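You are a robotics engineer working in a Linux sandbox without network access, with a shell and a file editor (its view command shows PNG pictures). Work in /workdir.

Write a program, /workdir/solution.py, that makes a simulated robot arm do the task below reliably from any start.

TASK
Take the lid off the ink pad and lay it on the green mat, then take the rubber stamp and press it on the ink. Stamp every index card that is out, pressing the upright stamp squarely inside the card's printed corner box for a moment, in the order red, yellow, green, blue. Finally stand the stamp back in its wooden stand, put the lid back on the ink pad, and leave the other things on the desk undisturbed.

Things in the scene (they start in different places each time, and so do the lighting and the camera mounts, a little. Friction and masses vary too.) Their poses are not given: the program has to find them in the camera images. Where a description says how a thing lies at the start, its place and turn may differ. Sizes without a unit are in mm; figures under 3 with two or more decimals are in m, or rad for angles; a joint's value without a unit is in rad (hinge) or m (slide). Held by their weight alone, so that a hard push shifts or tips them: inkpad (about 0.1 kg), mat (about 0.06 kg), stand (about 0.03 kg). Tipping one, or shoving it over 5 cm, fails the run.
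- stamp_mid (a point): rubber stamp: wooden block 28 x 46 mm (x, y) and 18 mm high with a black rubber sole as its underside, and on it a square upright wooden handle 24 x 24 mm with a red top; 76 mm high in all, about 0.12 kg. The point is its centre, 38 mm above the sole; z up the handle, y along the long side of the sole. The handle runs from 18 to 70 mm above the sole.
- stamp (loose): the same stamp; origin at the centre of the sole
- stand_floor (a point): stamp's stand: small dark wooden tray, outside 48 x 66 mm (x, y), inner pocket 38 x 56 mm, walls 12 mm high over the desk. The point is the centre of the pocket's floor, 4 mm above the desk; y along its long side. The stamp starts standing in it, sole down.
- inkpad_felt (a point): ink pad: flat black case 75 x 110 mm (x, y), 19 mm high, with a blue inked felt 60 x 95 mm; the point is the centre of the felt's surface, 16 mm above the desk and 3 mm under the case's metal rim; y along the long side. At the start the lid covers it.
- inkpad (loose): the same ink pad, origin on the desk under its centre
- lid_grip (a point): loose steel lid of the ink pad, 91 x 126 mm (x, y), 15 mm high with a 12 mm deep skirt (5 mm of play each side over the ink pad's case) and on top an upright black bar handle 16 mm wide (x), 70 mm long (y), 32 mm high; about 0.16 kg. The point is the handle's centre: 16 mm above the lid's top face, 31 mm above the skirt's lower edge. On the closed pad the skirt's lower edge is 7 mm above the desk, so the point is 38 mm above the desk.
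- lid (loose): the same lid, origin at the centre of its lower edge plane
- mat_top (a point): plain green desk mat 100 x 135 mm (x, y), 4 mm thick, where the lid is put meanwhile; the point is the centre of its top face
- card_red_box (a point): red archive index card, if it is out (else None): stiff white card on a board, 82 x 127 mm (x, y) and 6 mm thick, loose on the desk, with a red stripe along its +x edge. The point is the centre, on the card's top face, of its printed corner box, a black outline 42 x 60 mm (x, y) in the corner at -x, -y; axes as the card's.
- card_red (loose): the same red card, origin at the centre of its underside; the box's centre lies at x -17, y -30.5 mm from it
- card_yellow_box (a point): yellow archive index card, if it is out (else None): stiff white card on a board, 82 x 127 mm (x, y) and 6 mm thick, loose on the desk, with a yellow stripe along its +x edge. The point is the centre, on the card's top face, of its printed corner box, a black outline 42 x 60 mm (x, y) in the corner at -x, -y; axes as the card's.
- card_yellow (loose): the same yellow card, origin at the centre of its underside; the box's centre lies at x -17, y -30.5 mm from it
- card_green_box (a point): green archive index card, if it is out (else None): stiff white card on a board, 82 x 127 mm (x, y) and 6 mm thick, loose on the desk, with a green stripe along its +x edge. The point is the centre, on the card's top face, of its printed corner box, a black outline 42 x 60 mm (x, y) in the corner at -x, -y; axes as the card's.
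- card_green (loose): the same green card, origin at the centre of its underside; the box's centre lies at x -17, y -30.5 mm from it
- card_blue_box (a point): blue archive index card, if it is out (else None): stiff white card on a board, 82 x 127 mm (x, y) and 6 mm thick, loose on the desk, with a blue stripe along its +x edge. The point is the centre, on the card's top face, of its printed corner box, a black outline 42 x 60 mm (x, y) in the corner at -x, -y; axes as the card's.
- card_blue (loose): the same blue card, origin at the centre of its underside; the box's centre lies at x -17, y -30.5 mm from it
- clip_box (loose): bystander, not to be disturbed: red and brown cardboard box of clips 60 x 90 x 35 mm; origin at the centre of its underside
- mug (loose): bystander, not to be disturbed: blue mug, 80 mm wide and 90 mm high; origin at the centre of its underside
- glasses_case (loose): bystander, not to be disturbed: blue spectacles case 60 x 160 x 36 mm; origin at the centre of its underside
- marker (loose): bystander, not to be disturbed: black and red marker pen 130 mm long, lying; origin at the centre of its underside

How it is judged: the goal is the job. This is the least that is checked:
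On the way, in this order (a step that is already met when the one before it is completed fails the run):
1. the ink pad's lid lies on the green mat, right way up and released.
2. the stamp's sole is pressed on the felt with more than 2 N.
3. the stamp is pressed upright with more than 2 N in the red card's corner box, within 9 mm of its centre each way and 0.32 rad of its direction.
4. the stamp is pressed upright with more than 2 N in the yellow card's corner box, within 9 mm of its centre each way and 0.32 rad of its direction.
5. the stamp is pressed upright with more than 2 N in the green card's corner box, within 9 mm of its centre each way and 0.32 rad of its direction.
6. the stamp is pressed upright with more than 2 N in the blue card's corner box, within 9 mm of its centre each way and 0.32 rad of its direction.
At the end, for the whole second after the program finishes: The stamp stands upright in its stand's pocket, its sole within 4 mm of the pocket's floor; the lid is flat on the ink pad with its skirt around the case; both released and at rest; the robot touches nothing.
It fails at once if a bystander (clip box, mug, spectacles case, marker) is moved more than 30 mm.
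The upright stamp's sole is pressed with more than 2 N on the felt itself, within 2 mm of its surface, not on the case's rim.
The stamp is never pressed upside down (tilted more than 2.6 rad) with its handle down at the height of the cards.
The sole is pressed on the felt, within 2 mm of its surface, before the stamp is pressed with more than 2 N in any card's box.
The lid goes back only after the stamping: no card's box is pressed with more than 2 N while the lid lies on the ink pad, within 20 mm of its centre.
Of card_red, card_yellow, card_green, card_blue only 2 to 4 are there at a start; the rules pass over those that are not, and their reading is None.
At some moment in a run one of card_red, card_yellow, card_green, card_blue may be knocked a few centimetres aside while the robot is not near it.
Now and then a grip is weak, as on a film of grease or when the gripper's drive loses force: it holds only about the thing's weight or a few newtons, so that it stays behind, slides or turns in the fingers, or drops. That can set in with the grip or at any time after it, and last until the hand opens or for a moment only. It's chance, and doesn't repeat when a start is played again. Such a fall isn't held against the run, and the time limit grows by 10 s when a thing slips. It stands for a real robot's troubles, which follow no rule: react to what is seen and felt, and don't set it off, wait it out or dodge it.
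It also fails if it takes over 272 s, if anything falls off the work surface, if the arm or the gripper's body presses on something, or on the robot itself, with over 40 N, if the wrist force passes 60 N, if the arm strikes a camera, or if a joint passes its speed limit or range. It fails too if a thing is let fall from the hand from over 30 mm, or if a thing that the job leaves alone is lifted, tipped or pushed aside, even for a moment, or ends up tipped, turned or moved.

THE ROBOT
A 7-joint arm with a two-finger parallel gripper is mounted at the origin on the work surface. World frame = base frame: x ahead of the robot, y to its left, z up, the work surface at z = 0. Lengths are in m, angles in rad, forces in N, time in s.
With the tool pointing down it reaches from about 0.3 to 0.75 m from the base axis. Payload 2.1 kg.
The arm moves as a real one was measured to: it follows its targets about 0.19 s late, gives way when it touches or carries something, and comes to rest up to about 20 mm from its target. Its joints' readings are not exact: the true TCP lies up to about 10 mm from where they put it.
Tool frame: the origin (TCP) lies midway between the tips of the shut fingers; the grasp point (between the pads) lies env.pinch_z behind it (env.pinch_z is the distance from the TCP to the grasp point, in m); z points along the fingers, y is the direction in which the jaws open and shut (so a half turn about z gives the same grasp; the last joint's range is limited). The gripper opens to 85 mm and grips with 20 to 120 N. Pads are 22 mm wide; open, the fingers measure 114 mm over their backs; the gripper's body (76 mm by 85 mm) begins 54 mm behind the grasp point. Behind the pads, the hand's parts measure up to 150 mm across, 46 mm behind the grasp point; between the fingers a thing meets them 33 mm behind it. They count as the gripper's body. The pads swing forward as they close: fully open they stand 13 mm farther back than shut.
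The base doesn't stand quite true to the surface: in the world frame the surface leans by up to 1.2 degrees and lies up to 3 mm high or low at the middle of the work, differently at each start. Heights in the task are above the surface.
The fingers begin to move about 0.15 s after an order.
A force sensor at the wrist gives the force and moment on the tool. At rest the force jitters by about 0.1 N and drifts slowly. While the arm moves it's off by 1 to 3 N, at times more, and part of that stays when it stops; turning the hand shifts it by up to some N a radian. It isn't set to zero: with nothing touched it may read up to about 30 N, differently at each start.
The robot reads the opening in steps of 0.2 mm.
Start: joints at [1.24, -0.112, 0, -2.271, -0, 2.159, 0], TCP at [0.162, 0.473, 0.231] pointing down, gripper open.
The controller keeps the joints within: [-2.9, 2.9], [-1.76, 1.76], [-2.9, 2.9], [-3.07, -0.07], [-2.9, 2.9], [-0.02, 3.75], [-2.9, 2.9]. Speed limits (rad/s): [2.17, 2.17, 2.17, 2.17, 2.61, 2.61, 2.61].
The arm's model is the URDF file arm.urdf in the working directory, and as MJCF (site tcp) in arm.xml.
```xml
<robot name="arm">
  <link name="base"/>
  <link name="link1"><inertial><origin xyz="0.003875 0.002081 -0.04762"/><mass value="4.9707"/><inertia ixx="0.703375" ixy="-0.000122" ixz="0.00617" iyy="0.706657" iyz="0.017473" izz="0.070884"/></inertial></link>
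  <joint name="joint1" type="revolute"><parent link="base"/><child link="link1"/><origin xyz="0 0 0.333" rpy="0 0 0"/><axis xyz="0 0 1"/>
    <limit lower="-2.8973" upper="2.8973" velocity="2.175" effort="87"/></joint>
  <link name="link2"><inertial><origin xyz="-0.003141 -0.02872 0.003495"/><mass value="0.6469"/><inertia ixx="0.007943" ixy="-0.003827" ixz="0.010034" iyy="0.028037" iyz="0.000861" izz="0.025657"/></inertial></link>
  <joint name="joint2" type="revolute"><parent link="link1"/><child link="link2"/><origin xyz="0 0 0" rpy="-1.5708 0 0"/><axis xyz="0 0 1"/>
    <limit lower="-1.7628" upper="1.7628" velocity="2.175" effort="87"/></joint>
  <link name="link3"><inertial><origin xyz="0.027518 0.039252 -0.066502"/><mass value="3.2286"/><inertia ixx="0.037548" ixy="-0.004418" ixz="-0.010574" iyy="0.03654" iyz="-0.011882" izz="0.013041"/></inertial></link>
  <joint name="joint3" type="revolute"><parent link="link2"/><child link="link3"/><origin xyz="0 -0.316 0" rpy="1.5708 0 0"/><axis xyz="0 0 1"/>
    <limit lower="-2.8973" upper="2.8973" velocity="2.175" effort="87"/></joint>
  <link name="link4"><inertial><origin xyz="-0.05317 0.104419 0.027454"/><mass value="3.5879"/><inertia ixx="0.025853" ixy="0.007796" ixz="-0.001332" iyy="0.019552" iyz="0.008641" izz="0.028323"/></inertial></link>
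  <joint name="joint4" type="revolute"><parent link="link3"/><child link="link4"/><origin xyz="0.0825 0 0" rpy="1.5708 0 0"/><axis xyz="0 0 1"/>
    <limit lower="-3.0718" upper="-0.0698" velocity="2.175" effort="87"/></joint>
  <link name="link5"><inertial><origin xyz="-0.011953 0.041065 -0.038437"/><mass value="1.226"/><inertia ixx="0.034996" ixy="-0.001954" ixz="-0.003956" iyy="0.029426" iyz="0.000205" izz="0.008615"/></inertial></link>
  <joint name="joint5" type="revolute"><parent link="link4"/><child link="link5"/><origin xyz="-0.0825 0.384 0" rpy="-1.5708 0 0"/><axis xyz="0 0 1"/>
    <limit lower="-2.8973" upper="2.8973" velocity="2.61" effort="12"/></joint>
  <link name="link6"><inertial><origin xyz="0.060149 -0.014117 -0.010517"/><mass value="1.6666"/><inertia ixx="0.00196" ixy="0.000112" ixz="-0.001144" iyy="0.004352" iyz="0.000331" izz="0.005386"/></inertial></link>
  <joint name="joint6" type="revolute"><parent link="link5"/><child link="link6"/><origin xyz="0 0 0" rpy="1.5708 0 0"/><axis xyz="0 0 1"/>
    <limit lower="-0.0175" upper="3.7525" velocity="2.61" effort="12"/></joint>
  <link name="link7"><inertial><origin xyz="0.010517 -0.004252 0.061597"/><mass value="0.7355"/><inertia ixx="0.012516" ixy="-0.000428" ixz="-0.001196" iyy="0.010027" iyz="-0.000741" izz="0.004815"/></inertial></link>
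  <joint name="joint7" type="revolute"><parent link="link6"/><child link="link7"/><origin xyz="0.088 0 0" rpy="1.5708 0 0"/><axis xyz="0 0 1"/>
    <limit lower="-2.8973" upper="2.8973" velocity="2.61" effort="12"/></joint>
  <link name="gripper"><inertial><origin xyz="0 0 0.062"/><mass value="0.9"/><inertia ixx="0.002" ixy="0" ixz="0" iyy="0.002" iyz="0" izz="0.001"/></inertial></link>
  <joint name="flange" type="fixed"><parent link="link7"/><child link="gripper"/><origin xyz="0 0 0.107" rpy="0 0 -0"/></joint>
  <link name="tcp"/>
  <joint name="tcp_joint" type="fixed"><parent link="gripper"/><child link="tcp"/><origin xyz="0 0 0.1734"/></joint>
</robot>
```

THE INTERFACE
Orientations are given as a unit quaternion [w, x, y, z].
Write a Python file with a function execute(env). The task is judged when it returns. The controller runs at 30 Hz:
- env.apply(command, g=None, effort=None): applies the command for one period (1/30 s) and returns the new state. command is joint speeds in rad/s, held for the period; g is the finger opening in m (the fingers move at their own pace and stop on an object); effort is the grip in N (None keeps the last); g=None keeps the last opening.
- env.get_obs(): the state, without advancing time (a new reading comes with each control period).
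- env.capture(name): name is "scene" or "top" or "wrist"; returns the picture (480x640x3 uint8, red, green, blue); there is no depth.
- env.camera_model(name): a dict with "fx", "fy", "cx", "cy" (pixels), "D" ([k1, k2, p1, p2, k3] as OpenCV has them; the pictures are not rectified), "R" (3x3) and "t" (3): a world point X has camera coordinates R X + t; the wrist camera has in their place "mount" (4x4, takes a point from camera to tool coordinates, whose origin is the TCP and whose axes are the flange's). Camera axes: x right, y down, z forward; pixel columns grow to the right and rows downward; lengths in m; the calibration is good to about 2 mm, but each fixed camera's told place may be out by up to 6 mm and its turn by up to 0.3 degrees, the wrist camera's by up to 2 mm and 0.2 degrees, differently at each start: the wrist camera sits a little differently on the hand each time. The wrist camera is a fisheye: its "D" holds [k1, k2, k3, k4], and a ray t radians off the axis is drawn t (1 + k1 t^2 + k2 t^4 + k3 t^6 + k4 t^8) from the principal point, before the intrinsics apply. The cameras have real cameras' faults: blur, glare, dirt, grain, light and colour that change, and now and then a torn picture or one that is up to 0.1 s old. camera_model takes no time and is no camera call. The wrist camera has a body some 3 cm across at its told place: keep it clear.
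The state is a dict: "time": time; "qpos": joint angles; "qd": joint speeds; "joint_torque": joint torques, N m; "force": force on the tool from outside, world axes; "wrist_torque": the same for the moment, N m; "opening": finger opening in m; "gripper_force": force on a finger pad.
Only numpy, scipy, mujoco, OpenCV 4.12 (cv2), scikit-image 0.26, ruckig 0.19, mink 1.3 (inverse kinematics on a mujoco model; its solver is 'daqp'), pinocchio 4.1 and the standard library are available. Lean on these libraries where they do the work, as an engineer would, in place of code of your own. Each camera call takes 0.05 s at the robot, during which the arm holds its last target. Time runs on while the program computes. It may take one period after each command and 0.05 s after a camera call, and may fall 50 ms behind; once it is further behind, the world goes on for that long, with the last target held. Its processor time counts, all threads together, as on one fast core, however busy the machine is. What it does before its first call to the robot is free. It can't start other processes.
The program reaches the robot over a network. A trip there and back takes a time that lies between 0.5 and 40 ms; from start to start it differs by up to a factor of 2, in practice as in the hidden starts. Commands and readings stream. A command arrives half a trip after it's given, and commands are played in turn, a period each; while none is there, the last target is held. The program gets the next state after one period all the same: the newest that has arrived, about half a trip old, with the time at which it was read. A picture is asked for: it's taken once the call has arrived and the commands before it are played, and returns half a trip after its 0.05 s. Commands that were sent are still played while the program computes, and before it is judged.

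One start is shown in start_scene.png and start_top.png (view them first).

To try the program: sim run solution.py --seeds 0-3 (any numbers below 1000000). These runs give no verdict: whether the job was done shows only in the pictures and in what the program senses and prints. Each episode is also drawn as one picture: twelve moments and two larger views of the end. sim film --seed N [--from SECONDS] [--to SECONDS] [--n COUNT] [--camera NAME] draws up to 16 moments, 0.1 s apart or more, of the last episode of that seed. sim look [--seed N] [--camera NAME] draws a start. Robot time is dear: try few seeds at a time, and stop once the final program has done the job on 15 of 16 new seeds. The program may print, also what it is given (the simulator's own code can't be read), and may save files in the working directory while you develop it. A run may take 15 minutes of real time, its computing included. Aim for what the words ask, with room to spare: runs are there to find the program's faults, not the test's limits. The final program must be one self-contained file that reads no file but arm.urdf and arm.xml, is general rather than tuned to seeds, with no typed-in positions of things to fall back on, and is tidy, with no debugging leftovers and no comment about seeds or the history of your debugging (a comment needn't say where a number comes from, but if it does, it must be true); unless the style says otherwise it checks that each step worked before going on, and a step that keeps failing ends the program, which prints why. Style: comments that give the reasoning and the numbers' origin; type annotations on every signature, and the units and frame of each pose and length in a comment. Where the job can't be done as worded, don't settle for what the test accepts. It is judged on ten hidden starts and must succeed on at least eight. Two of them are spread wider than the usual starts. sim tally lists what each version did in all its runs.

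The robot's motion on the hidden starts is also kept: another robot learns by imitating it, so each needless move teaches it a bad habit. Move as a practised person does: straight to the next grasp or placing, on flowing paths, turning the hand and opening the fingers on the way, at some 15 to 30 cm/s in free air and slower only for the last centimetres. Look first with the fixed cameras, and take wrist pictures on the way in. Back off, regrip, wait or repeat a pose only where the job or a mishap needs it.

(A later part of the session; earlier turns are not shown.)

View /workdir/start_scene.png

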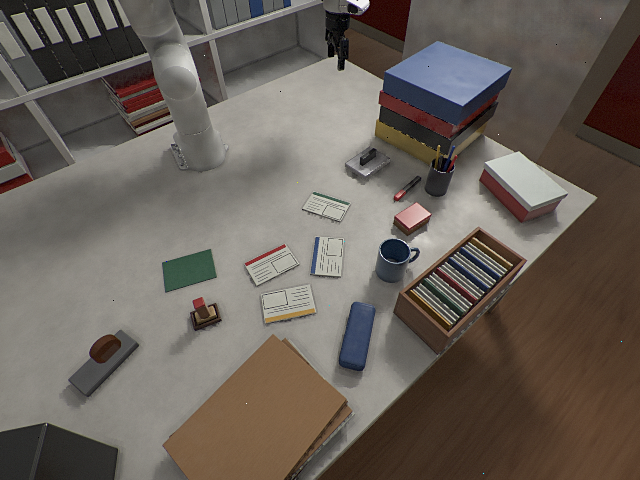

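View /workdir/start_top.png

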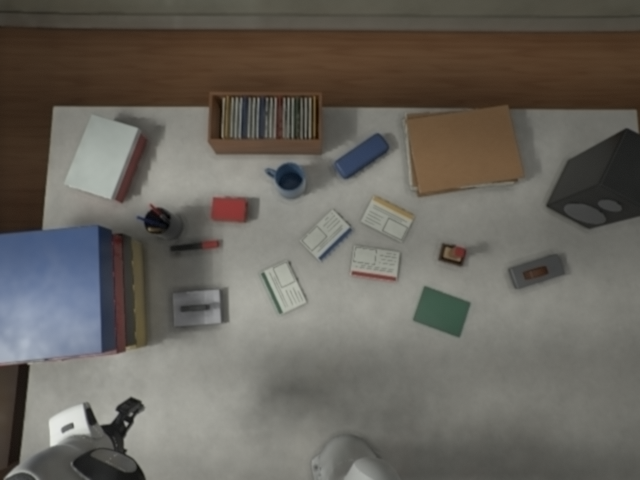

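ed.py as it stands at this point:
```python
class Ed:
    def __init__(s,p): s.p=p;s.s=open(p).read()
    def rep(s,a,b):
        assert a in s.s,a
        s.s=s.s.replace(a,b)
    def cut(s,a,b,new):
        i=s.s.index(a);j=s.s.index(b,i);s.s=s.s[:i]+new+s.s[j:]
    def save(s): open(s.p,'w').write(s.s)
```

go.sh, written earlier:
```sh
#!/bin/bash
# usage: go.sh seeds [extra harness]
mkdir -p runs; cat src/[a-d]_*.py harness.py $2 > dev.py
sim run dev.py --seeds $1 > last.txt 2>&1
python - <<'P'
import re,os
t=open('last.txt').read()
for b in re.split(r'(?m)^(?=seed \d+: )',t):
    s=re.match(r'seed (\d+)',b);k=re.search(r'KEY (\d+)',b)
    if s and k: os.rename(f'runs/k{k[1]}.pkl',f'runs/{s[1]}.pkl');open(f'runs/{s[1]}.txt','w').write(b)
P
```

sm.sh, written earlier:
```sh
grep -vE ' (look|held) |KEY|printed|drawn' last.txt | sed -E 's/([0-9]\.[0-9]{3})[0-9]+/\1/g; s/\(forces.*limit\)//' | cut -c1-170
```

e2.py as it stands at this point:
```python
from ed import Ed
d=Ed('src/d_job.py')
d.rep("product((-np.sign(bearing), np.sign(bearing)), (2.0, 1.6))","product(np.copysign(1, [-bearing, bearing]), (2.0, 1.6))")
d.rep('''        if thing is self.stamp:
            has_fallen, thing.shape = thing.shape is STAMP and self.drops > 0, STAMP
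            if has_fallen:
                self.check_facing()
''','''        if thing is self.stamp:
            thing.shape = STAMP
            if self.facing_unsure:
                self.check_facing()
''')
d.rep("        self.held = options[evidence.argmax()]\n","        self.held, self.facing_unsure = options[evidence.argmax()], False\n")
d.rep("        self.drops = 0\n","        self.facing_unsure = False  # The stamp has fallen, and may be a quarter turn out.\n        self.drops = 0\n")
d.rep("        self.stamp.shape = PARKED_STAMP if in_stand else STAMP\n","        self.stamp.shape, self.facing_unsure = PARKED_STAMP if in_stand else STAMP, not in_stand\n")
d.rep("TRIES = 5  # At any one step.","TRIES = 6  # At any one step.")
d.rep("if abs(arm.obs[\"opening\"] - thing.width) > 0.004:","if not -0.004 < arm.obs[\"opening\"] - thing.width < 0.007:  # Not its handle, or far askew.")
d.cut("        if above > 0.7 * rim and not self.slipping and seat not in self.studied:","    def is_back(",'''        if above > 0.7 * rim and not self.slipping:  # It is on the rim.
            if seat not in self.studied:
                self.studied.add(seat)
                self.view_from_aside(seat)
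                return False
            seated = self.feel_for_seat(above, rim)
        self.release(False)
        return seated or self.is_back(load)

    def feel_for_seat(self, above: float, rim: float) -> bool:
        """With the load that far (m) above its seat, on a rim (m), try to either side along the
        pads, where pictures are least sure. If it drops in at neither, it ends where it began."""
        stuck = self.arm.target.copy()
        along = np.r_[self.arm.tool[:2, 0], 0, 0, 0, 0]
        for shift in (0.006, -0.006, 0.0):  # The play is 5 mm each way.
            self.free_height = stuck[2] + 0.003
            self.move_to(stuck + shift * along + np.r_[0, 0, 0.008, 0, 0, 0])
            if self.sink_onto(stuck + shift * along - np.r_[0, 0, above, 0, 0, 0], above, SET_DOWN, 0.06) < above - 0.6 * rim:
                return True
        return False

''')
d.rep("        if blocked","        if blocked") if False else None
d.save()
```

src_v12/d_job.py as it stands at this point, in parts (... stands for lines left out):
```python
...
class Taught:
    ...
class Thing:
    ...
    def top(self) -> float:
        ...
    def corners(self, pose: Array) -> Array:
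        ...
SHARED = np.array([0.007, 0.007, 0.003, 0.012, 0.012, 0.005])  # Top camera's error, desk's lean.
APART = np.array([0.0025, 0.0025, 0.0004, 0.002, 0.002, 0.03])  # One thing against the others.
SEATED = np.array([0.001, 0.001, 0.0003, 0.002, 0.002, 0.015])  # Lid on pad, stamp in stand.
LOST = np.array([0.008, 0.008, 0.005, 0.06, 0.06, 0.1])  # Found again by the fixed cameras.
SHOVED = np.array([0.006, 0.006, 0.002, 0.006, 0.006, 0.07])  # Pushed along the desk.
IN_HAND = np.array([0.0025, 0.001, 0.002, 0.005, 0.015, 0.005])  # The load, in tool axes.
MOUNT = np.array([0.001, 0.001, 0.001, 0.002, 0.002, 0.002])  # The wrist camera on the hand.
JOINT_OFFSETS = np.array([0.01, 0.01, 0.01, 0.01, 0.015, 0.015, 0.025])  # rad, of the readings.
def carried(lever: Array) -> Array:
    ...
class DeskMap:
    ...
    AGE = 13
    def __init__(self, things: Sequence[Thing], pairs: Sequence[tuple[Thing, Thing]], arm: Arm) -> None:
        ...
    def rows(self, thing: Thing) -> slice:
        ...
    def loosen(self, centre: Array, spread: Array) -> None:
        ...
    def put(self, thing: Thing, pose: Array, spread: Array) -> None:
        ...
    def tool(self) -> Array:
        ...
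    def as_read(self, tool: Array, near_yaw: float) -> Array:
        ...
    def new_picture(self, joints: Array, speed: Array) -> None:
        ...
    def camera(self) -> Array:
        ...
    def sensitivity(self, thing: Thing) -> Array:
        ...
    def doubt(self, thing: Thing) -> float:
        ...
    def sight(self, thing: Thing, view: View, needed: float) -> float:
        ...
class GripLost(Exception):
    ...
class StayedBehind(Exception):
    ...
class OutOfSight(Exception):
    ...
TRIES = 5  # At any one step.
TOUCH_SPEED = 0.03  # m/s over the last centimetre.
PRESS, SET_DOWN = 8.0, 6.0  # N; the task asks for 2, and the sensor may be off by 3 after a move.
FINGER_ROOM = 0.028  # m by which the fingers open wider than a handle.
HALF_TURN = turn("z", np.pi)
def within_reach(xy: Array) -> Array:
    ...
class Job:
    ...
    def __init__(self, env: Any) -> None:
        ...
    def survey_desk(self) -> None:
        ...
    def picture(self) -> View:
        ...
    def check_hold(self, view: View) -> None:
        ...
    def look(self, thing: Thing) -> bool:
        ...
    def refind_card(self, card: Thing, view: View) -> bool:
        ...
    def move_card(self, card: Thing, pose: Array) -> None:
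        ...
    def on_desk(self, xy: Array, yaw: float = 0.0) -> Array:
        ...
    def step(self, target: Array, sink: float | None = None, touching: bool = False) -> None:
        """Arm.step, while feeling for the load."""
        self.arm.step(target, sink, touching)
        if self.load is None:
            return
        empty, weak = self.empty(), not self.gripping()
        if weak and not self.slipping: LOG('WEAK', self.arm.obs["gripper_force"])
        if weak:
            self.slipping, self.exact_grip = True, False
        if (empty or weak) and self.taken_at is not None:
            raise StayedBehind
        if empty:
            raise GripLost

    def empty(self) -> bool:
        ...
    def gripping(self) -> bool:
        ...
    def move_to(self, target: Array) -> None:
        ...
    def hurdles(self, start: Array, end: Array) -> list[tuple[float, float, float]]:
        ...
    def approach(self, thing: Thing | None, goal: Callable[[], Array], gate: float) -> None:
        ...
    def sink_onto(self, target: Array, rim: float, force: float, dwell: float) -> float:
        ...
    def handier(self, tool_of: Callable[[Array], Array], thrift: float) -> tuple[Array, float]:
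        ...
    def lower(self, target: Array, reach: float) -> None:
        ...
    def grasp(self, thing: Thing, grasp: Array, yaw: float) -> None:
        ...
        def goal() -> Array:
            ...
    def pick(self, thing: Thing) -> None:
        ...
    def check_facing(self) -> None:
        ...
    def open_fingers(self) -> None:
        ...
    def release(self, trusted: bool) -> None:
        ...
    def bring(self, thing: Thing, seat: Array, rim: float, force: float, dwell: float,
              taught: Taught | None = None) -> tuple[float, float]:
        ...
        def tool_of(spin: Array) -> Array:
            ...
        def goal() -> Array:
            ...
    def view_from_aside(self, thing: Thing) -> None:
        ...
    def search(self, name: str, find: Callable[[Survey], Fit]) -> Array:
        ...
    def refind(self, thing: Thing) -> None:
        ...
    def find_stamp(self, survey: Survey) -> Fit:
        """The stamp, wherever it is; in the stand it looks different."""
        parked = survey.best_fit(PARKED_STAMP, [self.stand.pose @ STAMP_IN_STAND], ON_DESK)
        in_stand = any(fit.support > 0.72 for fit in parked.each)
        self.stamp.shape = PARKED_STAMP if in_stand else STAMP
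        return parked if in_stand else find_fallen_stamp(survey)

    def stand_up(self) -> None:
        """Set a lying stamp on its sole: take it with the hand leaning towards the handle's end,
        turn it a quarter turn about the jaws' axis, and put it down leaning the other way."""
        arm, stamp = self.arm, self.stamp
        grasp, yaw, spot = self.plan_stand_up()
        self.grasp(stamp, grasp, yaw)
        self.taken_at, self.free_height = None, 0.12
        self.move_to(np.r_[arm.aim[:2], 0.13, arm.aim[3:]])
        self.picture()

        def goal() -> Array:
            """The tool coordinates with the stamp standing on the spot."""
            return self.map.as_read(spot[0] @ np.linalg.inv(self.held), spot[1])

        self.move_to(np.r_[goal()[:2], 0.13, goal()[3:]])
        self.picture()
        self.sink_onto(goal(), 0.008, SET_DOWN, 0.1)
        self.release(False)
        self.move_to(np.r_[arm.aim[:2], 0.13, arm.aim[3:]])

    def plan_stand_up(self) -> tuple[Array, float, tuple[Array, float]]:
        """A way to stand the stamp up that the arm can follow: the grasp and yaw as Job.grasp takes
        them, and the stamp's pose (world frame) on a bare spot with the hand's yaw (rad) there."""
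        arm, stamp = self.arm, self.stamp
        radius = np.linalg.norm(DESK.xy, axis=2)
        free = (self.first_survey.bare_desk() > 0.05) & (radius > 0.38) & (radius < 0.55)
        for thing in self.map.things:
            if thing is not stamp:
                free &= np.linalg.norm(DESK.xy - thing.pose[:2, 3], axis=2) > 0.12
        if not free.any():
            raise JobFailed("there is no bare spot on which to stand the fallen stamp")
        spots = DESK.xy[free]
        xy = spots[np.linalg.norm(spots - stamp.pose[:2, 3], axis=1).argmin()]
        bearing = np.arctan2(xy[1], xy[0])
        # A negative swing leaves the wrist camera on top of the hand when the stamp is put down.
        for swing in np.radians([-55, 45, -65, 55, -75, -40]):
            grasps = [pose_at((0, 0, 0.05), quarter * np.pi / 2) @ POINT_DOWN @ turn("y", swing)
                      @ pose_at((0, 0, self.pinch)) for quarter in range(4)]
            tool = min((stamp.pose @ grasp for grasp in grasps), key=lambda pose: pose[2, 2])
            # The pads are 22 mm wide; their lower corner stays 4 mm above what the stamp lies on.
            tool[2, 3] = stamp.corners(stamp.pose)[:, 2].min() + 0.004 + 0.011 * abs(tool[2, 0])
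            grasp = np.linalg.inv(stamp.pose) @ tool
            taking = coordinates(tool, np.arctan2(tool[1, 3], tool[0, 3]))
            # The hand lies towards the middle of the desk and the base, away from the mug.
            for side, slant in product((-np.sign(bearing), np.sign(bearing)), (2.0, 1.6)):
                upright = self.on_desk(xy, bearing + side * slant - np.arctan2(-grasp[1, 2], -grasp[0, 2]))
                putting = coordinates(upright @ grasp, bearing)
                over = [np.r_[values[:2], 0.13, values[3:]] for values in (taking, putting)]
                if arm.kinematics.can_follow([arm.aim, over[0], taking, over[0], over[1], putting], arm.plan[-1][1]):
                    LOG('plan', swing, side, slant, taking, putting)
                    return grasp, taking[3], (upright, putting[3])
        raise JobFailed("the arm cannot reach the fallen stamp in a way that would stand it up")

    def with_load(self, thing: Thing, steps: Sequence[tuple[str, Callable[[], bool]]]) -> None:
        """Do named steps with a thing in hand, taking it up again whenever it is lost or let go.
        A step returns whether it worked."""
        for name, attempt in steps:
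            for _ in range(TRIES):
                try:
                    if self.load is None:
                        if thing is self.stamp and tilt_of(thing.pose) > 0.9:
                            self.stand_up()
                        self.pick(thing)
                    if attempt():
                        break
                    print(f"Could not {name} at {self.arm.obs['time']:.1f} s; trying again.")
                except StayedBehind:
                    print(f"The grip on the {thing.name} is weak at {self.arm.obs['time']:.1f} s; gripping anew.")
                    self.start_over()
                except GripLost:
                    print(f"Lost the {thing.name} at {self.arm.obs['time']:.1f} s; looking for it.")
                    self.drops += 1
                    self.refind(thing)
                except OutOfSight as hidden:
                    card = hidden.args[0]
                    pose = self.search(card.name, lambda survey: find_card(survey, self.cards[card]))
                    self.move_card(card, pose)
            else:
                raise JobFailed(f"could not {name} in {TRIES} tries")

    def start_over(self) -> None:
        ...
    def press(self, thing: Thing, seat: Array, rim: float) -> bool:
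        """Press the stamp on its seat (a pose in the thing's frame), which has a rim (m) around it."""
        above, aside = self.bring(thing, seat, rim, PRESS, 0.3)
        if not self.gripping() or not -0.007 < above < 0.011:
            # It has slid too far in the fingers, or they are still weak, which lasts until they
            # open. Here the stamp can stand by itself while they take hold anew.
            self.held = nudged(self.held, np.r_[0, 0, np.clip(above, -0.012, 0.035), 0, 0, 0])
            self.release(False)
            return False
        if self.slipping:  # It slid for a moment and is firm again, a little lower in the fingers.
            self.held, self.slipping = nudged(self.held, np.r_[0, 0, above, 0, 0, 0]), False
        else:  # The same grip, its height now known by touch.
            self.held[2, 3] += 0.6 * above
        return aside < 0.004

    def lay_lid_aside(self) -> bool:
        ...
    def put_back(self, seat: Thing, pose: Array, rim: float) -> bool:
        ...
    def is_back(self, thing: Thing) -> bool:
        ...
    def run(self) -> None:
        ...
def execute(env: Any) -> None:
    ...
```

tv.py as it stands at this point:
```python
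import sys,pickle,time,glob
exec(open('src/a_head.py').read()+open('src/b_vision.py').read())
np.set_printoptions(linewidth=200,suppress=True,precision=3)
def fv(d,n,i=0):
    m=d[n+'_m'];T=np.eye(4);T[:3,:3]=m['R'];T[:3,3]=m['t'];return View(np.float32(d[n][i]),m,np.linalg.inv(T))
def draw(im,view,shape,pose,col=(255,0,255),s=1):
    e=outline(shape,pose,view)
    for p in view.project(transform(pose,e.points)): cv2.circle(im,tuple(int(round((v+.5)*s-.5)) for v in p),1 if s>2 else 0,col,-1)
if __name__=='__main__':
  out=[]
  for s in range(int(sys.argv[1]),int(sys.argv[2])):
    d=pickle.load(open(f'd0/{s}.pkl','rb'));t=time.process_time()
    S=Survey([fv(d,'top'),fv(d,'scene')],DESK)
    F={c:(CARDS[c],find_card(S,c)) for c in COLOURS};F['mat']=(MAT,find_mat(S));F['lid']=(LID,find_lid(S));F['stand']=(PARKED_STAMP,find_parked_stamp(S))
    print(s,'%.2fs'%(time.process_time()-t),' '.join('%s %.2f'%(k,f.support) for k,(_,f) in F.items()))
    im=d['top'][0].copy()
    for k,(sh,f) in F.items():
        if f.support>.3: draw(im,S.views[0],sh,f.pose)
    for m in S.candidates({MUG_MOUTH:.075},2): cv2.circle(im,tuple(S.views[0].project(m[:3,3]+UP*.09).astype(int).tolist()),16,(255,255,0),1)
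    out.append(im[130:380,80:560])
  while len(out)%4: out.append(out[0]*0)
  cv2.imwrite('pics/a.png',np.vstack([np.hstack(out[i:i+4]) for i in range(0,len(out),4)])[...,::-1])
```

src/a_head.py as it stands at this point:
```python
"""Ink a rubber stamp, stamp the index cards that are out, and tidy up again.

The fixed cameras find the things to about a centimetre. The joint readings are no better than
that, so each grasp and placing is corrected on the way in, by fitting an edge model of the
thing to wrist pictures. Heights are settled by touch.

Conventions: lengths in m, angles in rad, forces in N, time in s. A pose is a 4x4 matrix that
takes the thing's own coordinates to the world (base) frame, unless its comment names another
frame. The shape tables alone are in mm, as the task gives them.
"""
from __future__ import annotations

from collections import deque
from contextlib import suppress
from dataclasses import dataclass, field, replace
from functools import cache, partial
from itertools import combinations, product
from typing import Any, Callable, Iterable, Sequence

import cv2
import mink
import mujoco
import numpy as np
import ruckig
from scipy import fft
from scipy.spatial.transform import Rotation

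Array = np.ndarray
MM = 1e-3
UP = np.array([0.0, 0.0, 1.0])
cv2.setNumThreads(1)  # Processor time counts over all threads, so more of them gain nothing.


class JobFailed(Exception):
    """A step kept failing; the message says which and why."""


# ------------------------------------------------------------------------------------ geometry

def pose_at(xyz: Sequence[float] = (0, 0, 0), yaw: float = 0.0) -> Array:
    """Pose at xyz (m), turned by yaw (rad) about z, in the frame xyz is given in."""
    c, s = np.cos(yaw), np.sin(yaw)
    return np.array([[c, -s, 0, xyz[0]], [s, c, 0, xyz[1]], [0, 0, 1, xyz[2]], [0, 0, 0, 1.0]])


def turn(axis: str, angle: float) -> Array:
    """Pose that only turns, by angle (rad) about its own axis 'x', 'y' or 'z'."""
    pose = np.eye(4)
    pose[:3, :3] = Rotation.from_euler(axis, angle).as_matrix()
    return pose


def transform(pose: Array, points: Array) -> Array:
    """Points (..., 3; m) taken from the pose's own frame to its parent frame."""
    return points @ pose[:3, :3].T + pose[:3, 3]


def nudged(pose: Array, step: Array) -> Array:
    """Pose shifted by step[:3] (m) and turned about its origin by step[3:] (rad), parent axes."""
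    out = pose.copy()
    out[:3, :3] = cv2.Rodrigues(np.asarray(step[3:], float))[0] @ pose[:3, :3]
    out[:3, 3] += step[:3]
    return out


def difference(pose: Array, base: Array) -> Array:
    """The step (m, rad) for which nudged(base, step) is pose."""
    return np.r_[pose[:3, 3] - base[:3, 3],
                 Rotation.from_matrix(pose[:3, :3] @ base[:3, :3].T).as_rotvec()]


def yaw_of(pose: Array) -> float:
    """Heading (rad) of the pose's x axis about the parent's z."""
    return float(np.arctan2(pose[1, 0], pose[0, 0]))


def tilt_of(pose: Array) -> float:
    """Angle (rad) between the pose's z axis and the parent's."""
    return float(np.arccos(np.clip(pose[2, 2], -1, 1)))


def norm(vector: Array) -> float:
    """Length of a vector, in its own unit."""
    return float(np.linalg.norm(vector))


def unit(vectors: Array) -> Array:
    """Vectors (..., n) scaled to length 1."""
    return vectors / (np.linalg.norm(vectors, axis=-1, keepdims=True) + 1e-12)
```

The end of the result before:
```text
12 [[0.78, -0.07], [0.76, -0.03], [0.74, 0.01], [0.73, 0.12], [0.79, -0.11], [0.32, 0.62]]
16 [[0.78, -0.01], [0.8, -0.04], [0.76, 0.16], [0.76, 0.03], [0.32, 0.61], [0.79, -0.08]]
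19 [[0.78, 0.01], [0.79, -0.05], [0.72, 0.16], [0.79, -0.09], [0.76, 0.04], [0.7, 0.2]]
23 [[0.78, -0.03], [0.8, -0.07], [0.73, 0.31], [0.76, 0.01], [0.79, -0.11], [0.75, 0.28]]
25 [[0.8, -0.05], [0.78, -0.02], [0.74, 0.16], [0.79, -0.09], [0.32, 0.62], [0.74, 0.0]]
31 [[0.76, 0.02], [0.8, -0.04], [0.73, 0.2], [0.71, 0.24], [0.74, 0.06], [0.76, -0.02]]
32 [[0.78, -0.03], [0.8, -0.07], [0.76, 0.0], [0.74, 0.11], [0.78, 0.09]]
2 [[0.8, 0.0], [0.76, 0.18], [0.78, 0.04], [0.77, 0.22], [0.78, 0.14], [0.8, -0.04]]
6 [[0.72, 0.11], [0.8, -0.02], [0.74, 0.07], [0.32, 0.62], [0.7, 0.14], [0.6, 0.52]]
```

```bash
cd /workdir && cat last.txt | head -30; ls -la dev.py
```

```text
seed 100: ran (38.65 s, 0.68 s of it while the program computed)
  peaks (forces smoothed over 0.04 s; joint_speed as a share of its limit): {'wrist_N': 11.2, 'joint_speed': 0.64}
  printed:
    3.58 look yellow card 1.00 [4.1, 2.1, 2.8, -4.6, 12.3, 74.7] chi 3 sp 14.0 v 274
    3.97 look yellow card 0.50 [-1.2, -0.2, -0.3, -1.7, -1.0, 0.7] chi 0 sp 8.0 v 256
    3.97 look lid 0.86 [-3.0, -1.6, 3.7, 1.1, 1.0, -18.2] chi 1 sp 8.6 v 256
    4.28 look lid 0.84 [-1.5, -0.5, 0.2, -1.8, 4.9, -3.5] chi 0 sp 5.4 v 145
    4.54 look lid 0.80 [-0.2, 0.3, -2.0, 1.9, 6.9, -7.4] chi 1 sp 3.3 v 6
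    5.47 grip lid 0.01482 61.14314675331116 [-0.9  0.5  1. ]
    7.62 held lid 0.69 [0.4, 1.3, 0.2, 1.5, 2.6, 0.2] chi 54 sp 0.0 v 0
    7.62 look blue card 0.95 [3.2, -1.5, -0.7, -3.8, 0.3, 12.9] chi 1 sp 8.8 v 280
    7.62 look green card 0.39 [4.1, -1.0, -3.5, 1.6, 1.1, 17.4] chi 2 sp 5.3 v 280
    7.62 look yellow card 0.99 [3.4, 3.7, -2.8, 5.5, 0.2, -3.6] chi 3 sp 4.1 v 280
    7.62 look mat 0.00 [0.0, 0.0, 0.0, 0.0, 0.0, 0.0] chi 0 sp 4.7 v 280
    7.97 held lid 0.67 [0.4, 1.2, 0.4, 1.5, 1.9, 0.0] chi 50 sp 0.0 v 0
    7.97 look blue card 0.95 [2.2, 5.0, -1.3, 1.2, 0.1, 10.5] chi 1 sp 8.2 v 274
    7.97 look green card 0.63 [0.7, -3.1, -1.4, 1.7, 0.6, 9.8] chi 1 sp 4.2 v 274
    7.97 look yellow card 1.00 [0.0, -0.8, 0.6, 1.9, 0.6, -1.1] chi 0 sp 2.6 v 274
    7.97 look mat 0.00 [0.0, 0.0, 0.0, 0.0, 0.0, 0.0] chi 0 sp 3.9 v 274
    8.33 held lid 0.67 [0.2, 1.3, 0.3, 1.1, 3.3, 0.2] chi 52 sp 0.0 v 0
    8.33 look blue card 0.00 [0.9, 3.8, -0.7, -0.1, -0.5, -1.7] chi 1 sp 4.9 v 121
    8.33 look green card 0.85 [0.5, 3.5, -0.2, 0.8, 3.0, 7.9] chi 1 sp 4.1 v 121
    8.33 look mat 0.00 [0.0, 0.0, 0.0, 0.0, 0.0, 0.0] chi 0 sp 3.9 v 121
    9.53 touch 8.754704113548284 [0.7 0.4 3.6]
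    10.85 look green card 0.96 [-1.3, 0.6, 0.2, -6.1, 3.7, -0.4] chi 0 sp 5.5 v 277
    10.85 look blue card 0.00 [1.1, 1.6, -0.7, -0.9, -0.2, -2.1] chi 1 sp 2.9 v 277
    10.85 look stamp 0.86 [4.8, 0.4, -1.7, -0.3, 7.6, -21.0] chi 2 sp 4.3 v 277
    11.13 look green card 1.00 [-1.1, 0.8, 0.7, -4.4, 5.0, 3.2] chi 0 sp 4.0 v 153
    11.13 look stamp 0.81 [1.1, 0.6, 1.4, -2.9, 9.0, -15.1] chi 1 sp 3.0 v 153
    12.33 grip stamp 0.023244 58.830615878105164 [ 1.1 -0.8  2.6]
-rw-r--r-- 1 agent agent 91424 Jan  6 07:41 dev.py
```

```bash
cd /workdir && cat sm.sh; tail -c 300 go.sh | cat -A | tail -4; sh sm.sh
```

```text
grep -vE ' (look|held) |KEY|printed|drawn' last.txt | sed -E 's/([0-9]\.[0-9]{3})[0-9]+/\1/g; s/\(forces.*limit\)//' | cut -c1-170
for b in re.split(r'(?m)^(?=seed \d+: )',t):$
    s=re.match(r'seed (\d+)',b);k=re.search(r'KEY (\d+)',b)$
    if s and k: os.rename(f'runs/k{k[1]}.pkl',f'runs/{s[1]}.pkl');open(f'runs/{s[1]}.txt','w').write(b)$
P$
seed 100: ran (38.65 s, 0.68 s of it while the program computed)
  peaks : {'wrist_N': 11.2, 'joint_speed': 0.64}
    5.47 grip lid 0.014 61.143 [-0.9  0.5  1. ]
    9.53 touch 8.754 [0.7 0.4 3.6]
    12.33 grip stamp 0.023 58.830 [ 1.1 -0.8  2.6]
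    16.94 touch 9.095 [ 0.5  0.6 -4. ]
    18.02 refind 0.108 [  108.9  -159.6     0.4    -1.4    -9.5 -1837.9]
    19.52 touch 7.866 [ 0.  -0.6  0.6]
    19.58 TRUTH yellow card sup 1.00 0.43 xyz [-2.6  0.7 -0.3] yaw -0.008 tilt 0.011
    22.65 touch 9.007 [ 0.9 -0.3  0.3]
    22.70 TRUTH green card sup 1.00 0.96 xyz [-2.8  3.1 -0.7] yaw -0.017 tilt 0.007
    24.16 refind 0.975 [ 34.   14.5   2.7   4.4 -11.1  10.4]
    25.77 touch 6.365 [-0.2  0.1 -1.3]
    25.82 TRUTH blue card sup 1.00 0.95 xyz [-0.2 -1.1 -1. ] yaw -0.003 tilt 0.008
    28.96 touch 5.240 [ 1.8  0.4 -0.2]
    31.93 grip lid 0.014 61.676 [-0.9 -0.6  1.4]
    36.29 touch 3.852 [0.4 0.7 0.1]
    DONE
seed 101: ran (34.89 s, 0.59 s of it while the program computed)
  peaks : {'wrist_N': 12.34, 'joint_speed': 0.45}
    5.41 grip lid 0.014 60.974 [-1.2 -0.   1.7]
    7.94 touch 6.230 [ 0.6 -2.4 -1.6]
    12.68 grip stamp 0.023 58.574 [-0.4  0.9  1. ]
    17.06 touch 8.413 [-0.6 -0.2 -0.4]
    19.69 touch 8.675 [ 0.5  1.4 -0. ]
    19.75 TRUTH red card sup 1.00 0.50 xyz [1.6 0.7 0.5] yaw -0.004 tilt 0.004
    22.12 touch 9.931 [ 0.9 -0.9  0.9]
    22.17 TRUTH blue card sup 1.00 0.43 xyz [ 1.9 -1.9  0.5] yaw -0.000 tilt 0.004
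    25.53 touch 4.662 [ 0.1  0.3 -0.1]
    29.80 grip lid 0.014 60.450 [ 0.3 -0.2  1.2]
    32.53 touch 5.436 [ 0.5  0.7 -0.3]
    DONE
seed 102: ran (49.01 s, 0.56 s of it while the program computed)
  peaks : {'wrist_N': 9.71, 'joint_speed': 0.58}
    3.97 grip lid 0.014 60.777 [-0.2 -0.4  1. ]
    8.25 touch 7.264 [-0.5 -0.1 -2.2]
    13.53 grip stamp 0.023 58.798 [0.9 0.2 1.7]
    16.89 touch 7.340 [-0.2 -2.9 -7. ]
    Could not ink the stamp at 17.1 s; trying again.
    19.13 grip stamp 0.023 58.712 [0.9 1.3 1.7]
    21.00 touch 7.321 [-2.3 -1.7 -2.2]
    24.63 touch 7.680 [-0.7  0.2 -2.5]
    24.69 TRUTH red card sup 1.00 1.00 xyz [-0.  -0.7 -1.6] yaw -0.010 tilt 0.005
    27.16 touch 7.801 [ 0.1 -0.5 -0.4]
    27.21 TRUTH yellow card sup 1.00 0.43 xyz [-2.5  2.  -0.5] yaw -0.006 tilt 0.017
    28.76 refind 0.888 [33.1 29.7  4.2 -6.8 11.4  3.9]
    30.13 touch 8.678 [-0.7 -1.1 -0.3]
    30.18 TRUTH green card sup 0.97 0.41 xyz [ 3.1 -1.9 -0. ] yaw -0.000 tilt 0.008
    33.02 touch 9.073 [0.1 1.5 1.9]
    33.07 TRUTH blue card sup 1.00 0.32 xyz [-1.  -1.9 -0.2] yaw -0.021 tilt 0.016
    35.53 touch 5.659 [-0.6  1.4  5. ]
    37.09 search stamp 0.781 [0.52, 0.68, 0.87] [322.7 380.9   0.9] [ -8.9  -5.8 999.9]
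    41.09 grip lid 0.014 60.757 [-0.1 -0.2  1.9]
    41.33 WEAK 28.192
    The grip on the lid is weak at 41.3 s; gripping anew.
    41.89 grip lid 0.014 60.745 [ 1.3  0.7 -0. ]
    46.66 touch 4.005 [ 0.2  0.2 -0.3]
    DONE
seed 103: ran (39.92 s, 0.65 s of it while the program computed)
  peaks : {'wrist_N': 9.08, 'joint_speed': 0.61}
    3.41 grip lid 0.014 59.660 [-0.7 -0.3  0.7]
    4.94 WEAK 12.142
    5.78 touch 4.036 [-1.  -0.5  7.8]
    10.75 grip stamp 0.023 58.195 [0.8 0.1 1.9]
    11.02 WEAK 25.500
    The grip on the stamp is weak at 11.0 s; gripping anew.
    11.62 grip stamp 0.023 58.637 [ 0.4 -0.1 -1.4]
    16.05 touch 8.912 [ 1.5 -1.5  0.7]
    18.46 touch 8.548 [-0.3 -1.5  1.4]
    18.51 TRUTH red card sup 1.00 0.64 xyz [-2.   3.9  1.1] yaw 0.007 tilt 0.009
    21.34 touch 7.974 [0.8 0.2 1.2]
    21.40 TRUTH yellow card sup 1.00 0.71 xyz [ 2.  -2.7  0.5] yaw -0.005 tilt 0.003
    24.17 touch 8.066 [-0.8  0.2 -1.1]
    24.22 TRUTH green card sup 1.00 0.50 xyz [-0.2  0.8 -0.1] yaw 0.010 tilt 0.006
    26.52 touch 7.951 [-0.4  1.   2.4]
    26.57 TRUTH blue card sup 1.00 0.57 xyz [-0.3  1.4  0.9] yaw -0.010 tilt 0.014
    29.68 touch 4.578 [ 1.6  0.6 -0.2]
    35.03 grip lid 0.014 60.987 [-0.2 -2.3  1.4]
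    37.57 touch 5.767 [ 0.8  1.2 -0.8]
    DONE
4 run
```

```bash
cd /workdir && export OMP_NUM_THREADS=1 && cat > e3.py <<'E'
from ed import Ed
d=Ed('src/d_job.py')
d.rep("        if not self.gripping() or not -0.007 < above < 0.011:\n","        slack = 0.010 if thing is self.pad else 0.007  # The pad is the first thing it touches.\n        if not self.gripping() or not -slack < above < 0.011:\n")
d.save()
E
python e3.py; ./go.sh 5,9,104 x_d2.py; sh sm.sh
```

```text
seed 5: ran (78.44 s, 3.42 s of it while the program computed)
  peaks : {'wrist_N': 14.61, 'joint_speed': 0.81}
    5.12 grip lid 0.014 62.838 [-0.4 -0.2  1.3]
    8.75 touch 8.014 [2.1 0.2 5.6]
    11.65 grip stamp 0.023 58.399 [0.9 0.5 1.1]
    15.54 touch 8.777 [ 0.2  0.9 -3.9]
    16.77 INJECT
    16.94 WEAK 2.144
    Lost the stamp at 17.4 s; looking for it.
    18.67 search stamp 0.704 [0.56, 0.0, 0.92] [438.3  -9.9  26.9] [-782.5  596.2 -179.6]
    18.67 plan 0.785 -1.0 2.0 [ 411.2   10.3   13.8 2516.3  965.7   35.9] [ 399.5  -50.6   31.6  994.9 -796.1    8.7]
    23.05 grip stamp 0.023 59.254 [ 0.6 -0.4  0.5]
    28.58 touch 13.171 [-1.  -0.5 -1.2]
    32.16 grip stamp 0.023 58.592 [-0.2  1.2  0.3]
    33.02 facing [100.   23.9]
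    35.49 touch 8.848 [-0.6  0.3 -1.1]
    35.55 TRUTH red card sup 0.88 0.48 xyz [-1.   1.1 -1.8] yaw -0.015 tilt 0.011
    38.72 touch 8.247 [-0.7 -0.8  1.6]
    38.77 TRUTH yellow card sup 0.78 0.64 xyz [-2.3  2.7  1.1] yaw -0.003 tilt 0.005
    41.31 touch 8.670 [-0.2  0.9  0.2]
    41.36 TRUTH blue card sup 0.79 0.43 xyz [-0.1 -0.8 -0.4] yaw -0.015 tilt 0.002
    42.39 INJECT
    42.56 WEAK 0.003
    Lost the stamp at 42.9 s; looking for it.
    44.25 search stamp 0.465 [0.29, 0.02, 0.62] [552.7 165.    4.1] [   1.3   -4.8 1000. ]
    46.33 search stamp 0.642 [0.78, 0.26, 0.48] [518.9 143.7  27.5] [ 804.4  563.2 -189.1]
    46.33 plan -1.134 -1.0 2.0 [  550.    165.8    11.7 -2525.4  -626.5   -12.4] [  376.    187.7    39.7 -1566.   1149.7   -13.6]
    51.64 grip stamp 0.022 59.700 [-0.2  1.2  1.1]
    57.41 touch 9.741 [ 2.7 -1.8  1.1]
    62.17 grip stamp 0.023 58.782 [-0.5  0.4  1.4]
    63.03 facing [100.   15.3]
    65.09 touch 4.779 [0.2 0.6 7.3]
    Could not stand the stamp in its stand at 66.8 s; trying again.
    69.12 touch 4.579 [-0.6  0.4 -2. ]
    71.86 grip lid 0.014 61.424 [ 1.3 -0.6  1.8]
    76.03 touch 5.074 [ 0.7 -0.2 -0.2]
    DONE
seed 9: ran (61.28 s, 3.08 s of it while the program computed)
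  peaks : {'wrist_N': 14.26, 'joint_speed': 0.67}
    3.08 grip lid 0.014 60.358 [0.3 0.8 0.9]
    5.44 touch 5.603 [-0.4 -0.9 -1.7]
    9.67 grip stamp 0.023 58.655 [0.4 0.3 1.2]
    12.97 touch 8.557 [ 1.3 -0.8  2.1]
    14.17 INJECT
    14.33 WEAK 0.029
    Lost the stamp at 14.7 s; looking for it.
    15.94 search stamp 0.725 [0.56, 0.05, 0.94] [461.3 -26.    6.7] [ -3.2 -66.3 997.8]
    19.09 grip stamp 0.027 59.761 [ 0.7 -0.8  1.8]
    19.96 facing [72.  51.9]
    21.83 touch 8.665 [-1.1  1.1  3.5]
    21.88 TRUTH red card sup 1.00 0.43 xyz [-0.1 -1.3  2.2] yaw -0.010 tilt 0.009
    24.98 touch 6.799 [-0.7  0.1  0.3]
    25.03 TRUTH yellow card sup 1.00 0.29 xyz [-2.1  0.5  0. ] yaw 0.004 tilt 0.011
    27.54 touch 9.132 [ 0.8 -0.3 -0. ]
    27.59 TRUTH green card sup 0.97 0.48 xyz [-3.5 -1.  -1.1] yaw -0.008 tilt 0.004
    28.68 INJECT
    28.84 WEAK 20.398
    Lost the stamp at 29.2 s; looking for it.
    30.30 search stamp 0.620 [0.38, 0.26, 0.77] [501.8  21.4  18.8] [-195.4 -979.2  -55.2]
    32.61 search stamp 0.732 [0.78, 0.44, 0.79] [508.4  17.7  17.9] [-254.7 -965.5  -53.8]
    32.61 plan -0.959 1.0 2.0 [ 498.6  -19.4   12.5 1316.  -664.6   -5.4] [ 352.6 -147.1   41.2 1625.3  964.3   16.5]
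    35.53 grip stamp 0.023 59.086 [ 0.1 -0.8  0.4]
    40.80 touch 12.646 [0.5 1.5 1.9]
    44.88 grip stamp 0.023 58.754 [-0.7  0.7  0.6]
    45.74 facing [ 31.5 102. ]
    47.17 refind 0.964 [-54.9  47.    0.1   5.9  -9.4 -17. ]
    49.27 touch 8.931 [-1.5 -1.2  1.9]
    49.33 TRUTH blue card sup 0.99 0.83 xyz [-2.7 -2.5  1.7] yaw 0.001 tilt 0.011
    52.42 touch 6.087 [-1.8 -0.5 -2.1]
    56.46 grip lid 0.014 61.072 [0.  0.3 1.5]
    58.89 touch 4.604 [ 0.8  0.9 -0.1]
    DONE
seed 104: ran (20.19 s, 1.58 s of it while the program computed)
  peaks : {'wrist_N': 10.86, 'joint_speed': 0.56}
    3.76 grip lid 0.014 60.483 [-0.1 -0.3  1.4]
    7.65 touch 5.517 [-1.8  1.4 -3.3]
    10.72 grip stamp 0.023 58.936 [ 0.6 -0.5  1.7]
    14.55 touch 6.596 [ 0.6 -1.8  2.8]
    15.78 INJECT
    15.95 WEAK 0.028
    Lost the stamp at 16.3 s; looking for it.
    17.88 search stamp 0.700 [0.69, 0.0, 0.88] [466.1  56.1  13.7] [-997.7  -61.2  -30.7]
    Stopped: the arm cannot reach the fallen stamp in a way that would stand it up.
3 run
```

```bash
cd /workdir && export OMP_NUM_THREADS=1 && cat > e4.py <<'E'
from ed import Ed
d=Ed('src/d_job.py')
d.cut("    def stand_up(self)","    def with_load(",'''    def stand_up(self) -> None:
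        """Set a lying stamp on its sole: take it with the hand leaning towards the handle's end,
        turn it a quarter turn about the jaws' axis, and put it down leaning the other way."""
        arm, stamp, height = self.arm, self.stamp, 0.13  # m; room for the stamp to swing.
        for grasp, taking, putting in self.ways_to_stand_up():
            over = [np.r_[values[:2], height, values[3:]] for values in (taking, putting)]
            if arm.kinematics.can_follow([arm.aim, over[0], taking, *over, putting], arm.plan[-1][1]):
                break
        else:
            raise JobFailed("the arm cannot reach the fallen stamp in a way that would stand it up")
        LOG('plan', taking, putting)
        self.grasp(stamp, grasp, taking[3])
        self.taken_at, self.free_height = None, height - 0.01

        def goal() -> Array:
            """The tool coordinates with the stamp put down, by the latest estimate of the grip."""
            return self.map.as_read(tool_pose(putting) @ np.linalg.inv(self.held @ grasp), putting[3])

        self.move_to(np.r_[goal()[:2], height, goal()[3:]])
        self.picture()
        self.sink_onto(goal(), 0.008, SET_DOWN, 0.1)
        self.release(False)
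        self.move_to(np.r_[arm.aim[:2], height, arm.aim[3:]])

    def ways_to_stand_up(self) -> Iterator[tuple[Array, Array, Array]]:
        """Ways to move the lying stamp to a bare spot, best first: the tool's pose in the stamp's
        frame, and the true tool coordinates at which it is taken and put down."""
        stamp, xy = self.stamp, self.bare_spot()
        bearing = np.arctan2(xy[1], xy[0])
        # A negative swing leaves the wrist camera on top of the hand when the stamp is put down.
        for swing in (-55, 45, -65, 55, -75, -40, -90, 90):
            grasps = [pose_at((0, 0, 0.05), quarter * np.pi / 2) @ POINT_DOWN @ turn("y", np.radians(swing))
                      @ pose_at((0, 0, self.pinch)) for quarter in range(4)]
            tool = min((stamp.pose @ grasp for grasp in grasps), key=lambda pose: pose[2, 2])
            # The pads are 22 mm wide; their lower corner stays 4 mm above what the stamp lies on.
            tool[2, 3] = stamp.corners(stamp.pose)[:, 2].min() + 0.004 + 0.011 * abs(tool[2, 0])
            grasp = np.linalg.inv(stamp.pose) @ tool
            taking = coordinates(tool, np.arctan2(tool[1, 3], tool[0, 3]))
            if abs(swing) == 90:  # As a last resort it is only laid down again, in a handier direction.
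                yield grasp, taking, np.r_[xy, taking[2], bearing + 1.2, taking[4:]]
                continue
            # The hand lies towards the middle of the desk and the base, away from the mug.
            for side, slant in product(np.copysign(1, [-bearing, bearing]), (2.0, 1.6)):
                yaw = bearing + side * slant - np.arctan2(-grasp[1, 2], -grasp[0, 2])
                yield grasp, taking, coordinates(self.on_desk(xy, yaw) @ grasp, bearing)

    def bare_spot(self) -> Array:
        """The place (x, y; m, world frame) nearest the stamp with room for a leaning hand."""
        radius = np.linalg.norm(DESK.xy, axis=2)
        free = (self.first_survey.bare_desk() > 0.05) & (radius > 0.38) & (radius < 0.55)
        for thing in self.map.things:
            if thing is not self.stamp:
                free &= np.linalg.norm(DESK.xy - thing.pose[:2, 3], axis=2) > 0.12
        if not free.any():
            raise JobFailed("there is no bare spot on which to stand the fallen stamp")
        spots = DESK.xy[free]
        return spots[np.linalg.norm(spots - self.stamp.pose[:2, 3], axis=1).argmin()]

''')
d.rep('''                    if self.load is None:
                        if thing is self.stamp and tilt_of(thing.pose) > 0.9:
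                            self.stand_up()
                        self.pick(thing)
''','''                    if self.load is None and thing is self.stamp and tilt_of(thing.pose) > 0.9:
                        self.stand_up()
                        if tilt_of(thing.pose) > 0.9:
                            continue
                    if self.load is None:
                        self.pick(thing)
''')
d.save()
a=Ed('src/a_head.py');a.rep("Iterable, Sequence","Iterable, Iterator, Sequence");a.save()
E
python e4.py; cat > x_d3.py <<'E'
E
sed 's/DROPS={.*}/DROPS={1:1.3,8:1.0}/' x_d2.py > x_d3.py; ./go.sh 104 x_d2.py; sh sm.sh;  ./go.sh 105,106 x_d3.py; sh sm.sh
```

```text
seed 104: ran (70.71 s, 2.16 s of it while the program computed)
  peaks : {'wrist_N': 12.09, 'joint_speed': 0.76}
    3.54 grip lid 0.014 59.821 [-0.1 -0.3  1.4]
    7.43 touch 6.374 [-1.8  1.4 -3.3]
    10.50 grip stamp 0.023 58.929 [ 0.7 -0.4  1.7]
    11.17 WEAK 25.525
    14.40 touch 7.510 [-0.3 -2.4  8.5]
    15.63 INJECT
    15.80 WEAK 0.333
    Lost the stamp at 16.2 s; looking for it.
    17.73 search stamp 0.58 [0.48, 0.0, 0.75] [519.4 -17.3  26.7] [ 455.1 -869.6 -191.3]
    17.73 plan [ 535.8  -48.9   12.2 2048.3 -803.4    7.9] [ 535.3  -15.    35.9 1992.3  951.2    9. ]
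    21.50 grip stamp 0.022 59.997 [-0.5 -1.5  0.2]
    26.92 touch 7.708 [-0.3  0.2 -3.6]
    30.63 grip stamp 0.023 58.681 [-0.6 -0.4  1.4]
    31.51 facing [100.  20.]
    33.61 touch 10.398 [-0.2 -0.3 -4. ]
    33.66 TRUTH yellow card sup 1.00 0.21 xyz [-0.4 -1.6 -2.7] yaw -0.002 tilt 0.005
    36.37 touch 10.726 [ 0.7 -0.5 -0.4]
    36.42 TRUTH green card sup 1.00 0.79 xyz [ 1.  -2.6 -1.3] yaw -0.001 tilt 0.007
    39.72 touch 7.454 [-0.5  1.  -0.8]
    39.77 TRUTH blue card sup 1.00 0.78 xyz [ 0.4 -1.9 -0.8] yaw 0.002 tilt 0.011
    40.81 INJECT
    40.98 WEAK 0.0
    Lost the stamp at 41.3 s; looking for it.
    42.99 search stamp 0.882 [0.84, 0.45, 1.0] [569.5 -44.1  14.6] [-716.4  697.   -32.1]
    42.99 plan [ 543.4  -18.8   11.9 2376.6  817.4    9.4] [ 549.   -22.8   35.1 1087.  -785.9   15.3]
    46.46 grip stamp 0.022 60.008 [ 1.2 -0.2  1.1]
    51.67 touch 6.445 [-0.4  0.  -1.9]
    56.33 grip stamp 0.023 58.660 [0.3 0.4 1.9]
    56.57 WEAK 25.129
    The grip on the stamp is weak at 56.6 s; gripping anew.
    57.17 grip stamp 0.023 58.725 [ 0.3 -0.3 -0.9]
    58.03 facing [96. 20.]
    61.43 touch 5.836 [ 0.4  0.8 -4.2]
    64.30 grip lid 0.014 61.641 [-0.4 -0.9  1.7]
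    68.27 touch 6.412 [ 1.2 -0.6 -0.3]
    DONE
1 run
seed 105: ran (75.33 s, 3.68 s of it while the program computed)
  peaks : {'wrist_N': 11.65, 'joint_speed': 0.72}
    5.40 grip lid 0.014 60.429 [-1.   0.6  0.9]
    6.73 INJECT
    6.90 WEAK 0.491
    Lost the lid at 7.3 s; looking for it.
    8.86 search lid 0.718 [0.64, 0.34, 0.83] [559.5 -61.4   9.6] [ 38.8  -4.8 999.2]
    10.97 grip lid 0.014 60.722 [ 0.6 -0.1  1.9]
    14.03 touch 5.336 [1.7 0.9 7.6]
    19.02 grip stamp 0.023 58.678 [ 1.7 -0.5  1.7]
    21.50 touch 6.560 [-1.2  0.4 -0.7]
    24.43 touch 6.298 [-0.5 -0.4  1. ]
    24.49 TRUTH red card sup 1.00 1.00 xyz [ 2.  -0.5  0.6] yaw -0.003 tilt 0.004
    26.79 touch 7.919 [ 0.7 -0.8  1.6]
    26.84 TRUTH yellow card sup 0.97 0.96 xyz [1.5 1.6 0.8] yaw -0.001 tilt 0.005
    30.12 touch 8.623 [0.7 0.5 0.7]
    30.17 TRUTH green card sup 1.00 1.00 xyz [-0.5 -0.2 -0.6] yaw -0.010 tilt 0.003
    33.11 touch 9.108 [-0.1  0.4 -0.6]
    33.16 TRUTH blue card sup 1.00 1.00 xyz [ 0.1 -1.2 -0.6] yaw 0.010 tilt 0.003
    34.19 INJECT
    34.36 WEAK 0.0
    Lost the stamp at 34.7 s; looking for it.
    36.38 search stamp 0.689 [0.83, 0.0, 0.82] [ 522.9 -232.7   17.7] [  30.7 -998.7  -39.9]
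    36.38 plan [ 524.1 -271.3   13.3 1602.3 -650.7   -1.4] [ 508.4 -206.5   42.2 1628.6  966.3   12.8]
    39.27 grip stamp 0.022 61.818 [-0.8 -1.4  1.7]
    39.51 WEAK 27.692
    Lost the stamp at 39.8 s; looking for it.
    41.67 search stamp 0.740 [0.9, 0.0, 0.82] [ 521.5 -234.1   16. ] [  76.7 -995.7  -51.9]
    41.67 plan [ 524.3 -272.4   10.7 1640.2 -662.7   13.1] [ 508.3 -207.    42.4 1628.9  966.2   13.1]
    44.53 grip stamp 0.022 60.229 [-1.  -1.4  1.2]
    44.77 WEAK 24.698
    Lost the stamp at 45.0 s; looking for it.
    46.96 search stamp 0.752 [0.92, 0.0, 0.82] [ 521.3 -235.2   15.8] [  94.2 -994.1  -53.8]
    46.96 plan [ 524.7 -273.4   10.4 1656.  -664.6   16. ] [ 508.3 -207.1   42.5 1629.3  966.2   13.5]
    49.89 grip stamp 0.022 59.920 [-0.7 -0.6  0.5]
    55.08 touch 8.145 [-0.4  0.  -3.7]
    58.87 grip stamp 0.023 58.688 [0.4 0.6 1.6]
    59.74 facing [80. 18.]
    62.77 touch 4.146 [-0.   1.2 -4. ]
    64.33 search stamp 0.752 [0.73, 0.0, 0.95] [ 504.2 -347.6    8.5] [   7.5    6.4 1000. ]
    68.14 grip lid 0.014 63.682 [ 0.5 -0.5  1.7]
    72.93 touch 5.593 [ 0.2 -0.7 -0.7]
    DONE
seed 106: ran (65.06 s, 1.66 s of it while the program computed)
  peaks : {'wrist_N': 20.38, 'joint_speed': 0.45}
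    4.11 grip lid 0.014 59.855 [-0.3 -0.6  1.3]
    5.44 INJECT
    5.61 WEAK 0.597
    Lost the lid at 6.0 s; looking for it.
    7.57 search lid 0.362 [0.32, 0.4, 0.26] [667.1 215.6   7.2] [  -4.2    2.8 1000. ]
    9.51 search lid 0.449 [0.57, 0.09, 0.34] [584.1 155.6   6.8] [  8.5  -8.9 999.9]
    12.03 search lid 0.422 [0.35, 0.45] [628.4 108.    6.8] [ 12.2 -15.4 999.8]
    12.27 search lid 0.388 [0.17, 0.46] [641.4 186.1   6.6] [-28.3  20.8 999.4]
    12.52 search lid 0.420 [0.38, 0.43] [628.7 108.    6.6] [ 12.1 -23.  999.7]
    12.74 search lid 0.401 [0.18, 0.48] [641.8 186.7   6.8] [-28.3  11.9 999.5]
    15.96 blocked
    16.76 grip lid 0.000 3.741 [ 1.5 -0.2  0.5]
    Lost the lid at 16.8 s; looking for it.
    18.02 search lid 0.768 [0.9, 0.31, 0.69] [663.5 169.4   3.8] [  -0.1   -1.9 1000. ]
    20.49 grip lid 0.014 59.988 [-0.5 -1.2  0.2]
    24.06 touch 4.797 [-0.2  0.3 -0.9]
    27.25 grip stamp 0.023 58.797 [ 0.7 -0.7  1.5]
    28.72 WEAK 15.631
    31.93 touch 7.428 [-2.9  0.7 10.3]
    35.12 touch 8.169 [ 0.1 -0.6 -3.4]
    35.17 TRUTH yellow card sup 1.00 0.97 xyz [-0.7  0.6 -1.7] yaw 0.003 tilt 0.015
    37.68 touch 8.632 [-0.8  0.3  0.7]
    37.73 TRUTH green card sup 1.00 0.71 xyz [ 1.   0.  -0.3] yaw 0.006 tilt 0.010
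    41.60 touch 4.936 [-0.  -0.6 -4.8]
    43.19 search stamp 0.833 [1.0, 0.0, 1.0] [ 447.3 -376.2   -1.8] [  -6.5   -3.9 1000. ]
    45.16 grip lid 0.014 62.945 [0.7 0.9 2.4]
    45.42 WEAK 27.742
    The grip on the lid is weak at 45.4 s; gripping anew.
    46.02 grip lid 0.014 62.120 [ 0.2 -0.9 -1. ]
    47.06 INJECT
    47.23 WEAK 4.404
    Lost the lid at 47.6 s; looking for it.
    49.17 search lid 0.845 [0.94, 0.29, 0.96] [ 634.3 -112.6    5.3] [ -4.8  -9.  999.9]
    51.16 grip lid 0.014 63.826 [-0.9 -0.9  2.2]
    54.47 touch 5.504 [-0.4  1.8 21.2]
    Could not put the lid on the ink pad at 56.1 s; trying again.
    57.83 touch 7.144 [-1.2 -0.2  9.2]
    58.89 touch 5.961 [-0.4 -0.7  9.3]
    60.29 touch 4.304 [1.3 1.5 9.3]
    61.46 touch 4.488 [ 0.4 -0.8  9.3]
    62.57 lie 0.018 [ 1.5 -0.2 12.5]
    63.55 search stamp 0.772 [0.0, 0.63, 1.0] [ 450.4 -373.6   -0.4] [  -6.4   -2.5 1000. ]
    DONE
2 run
```

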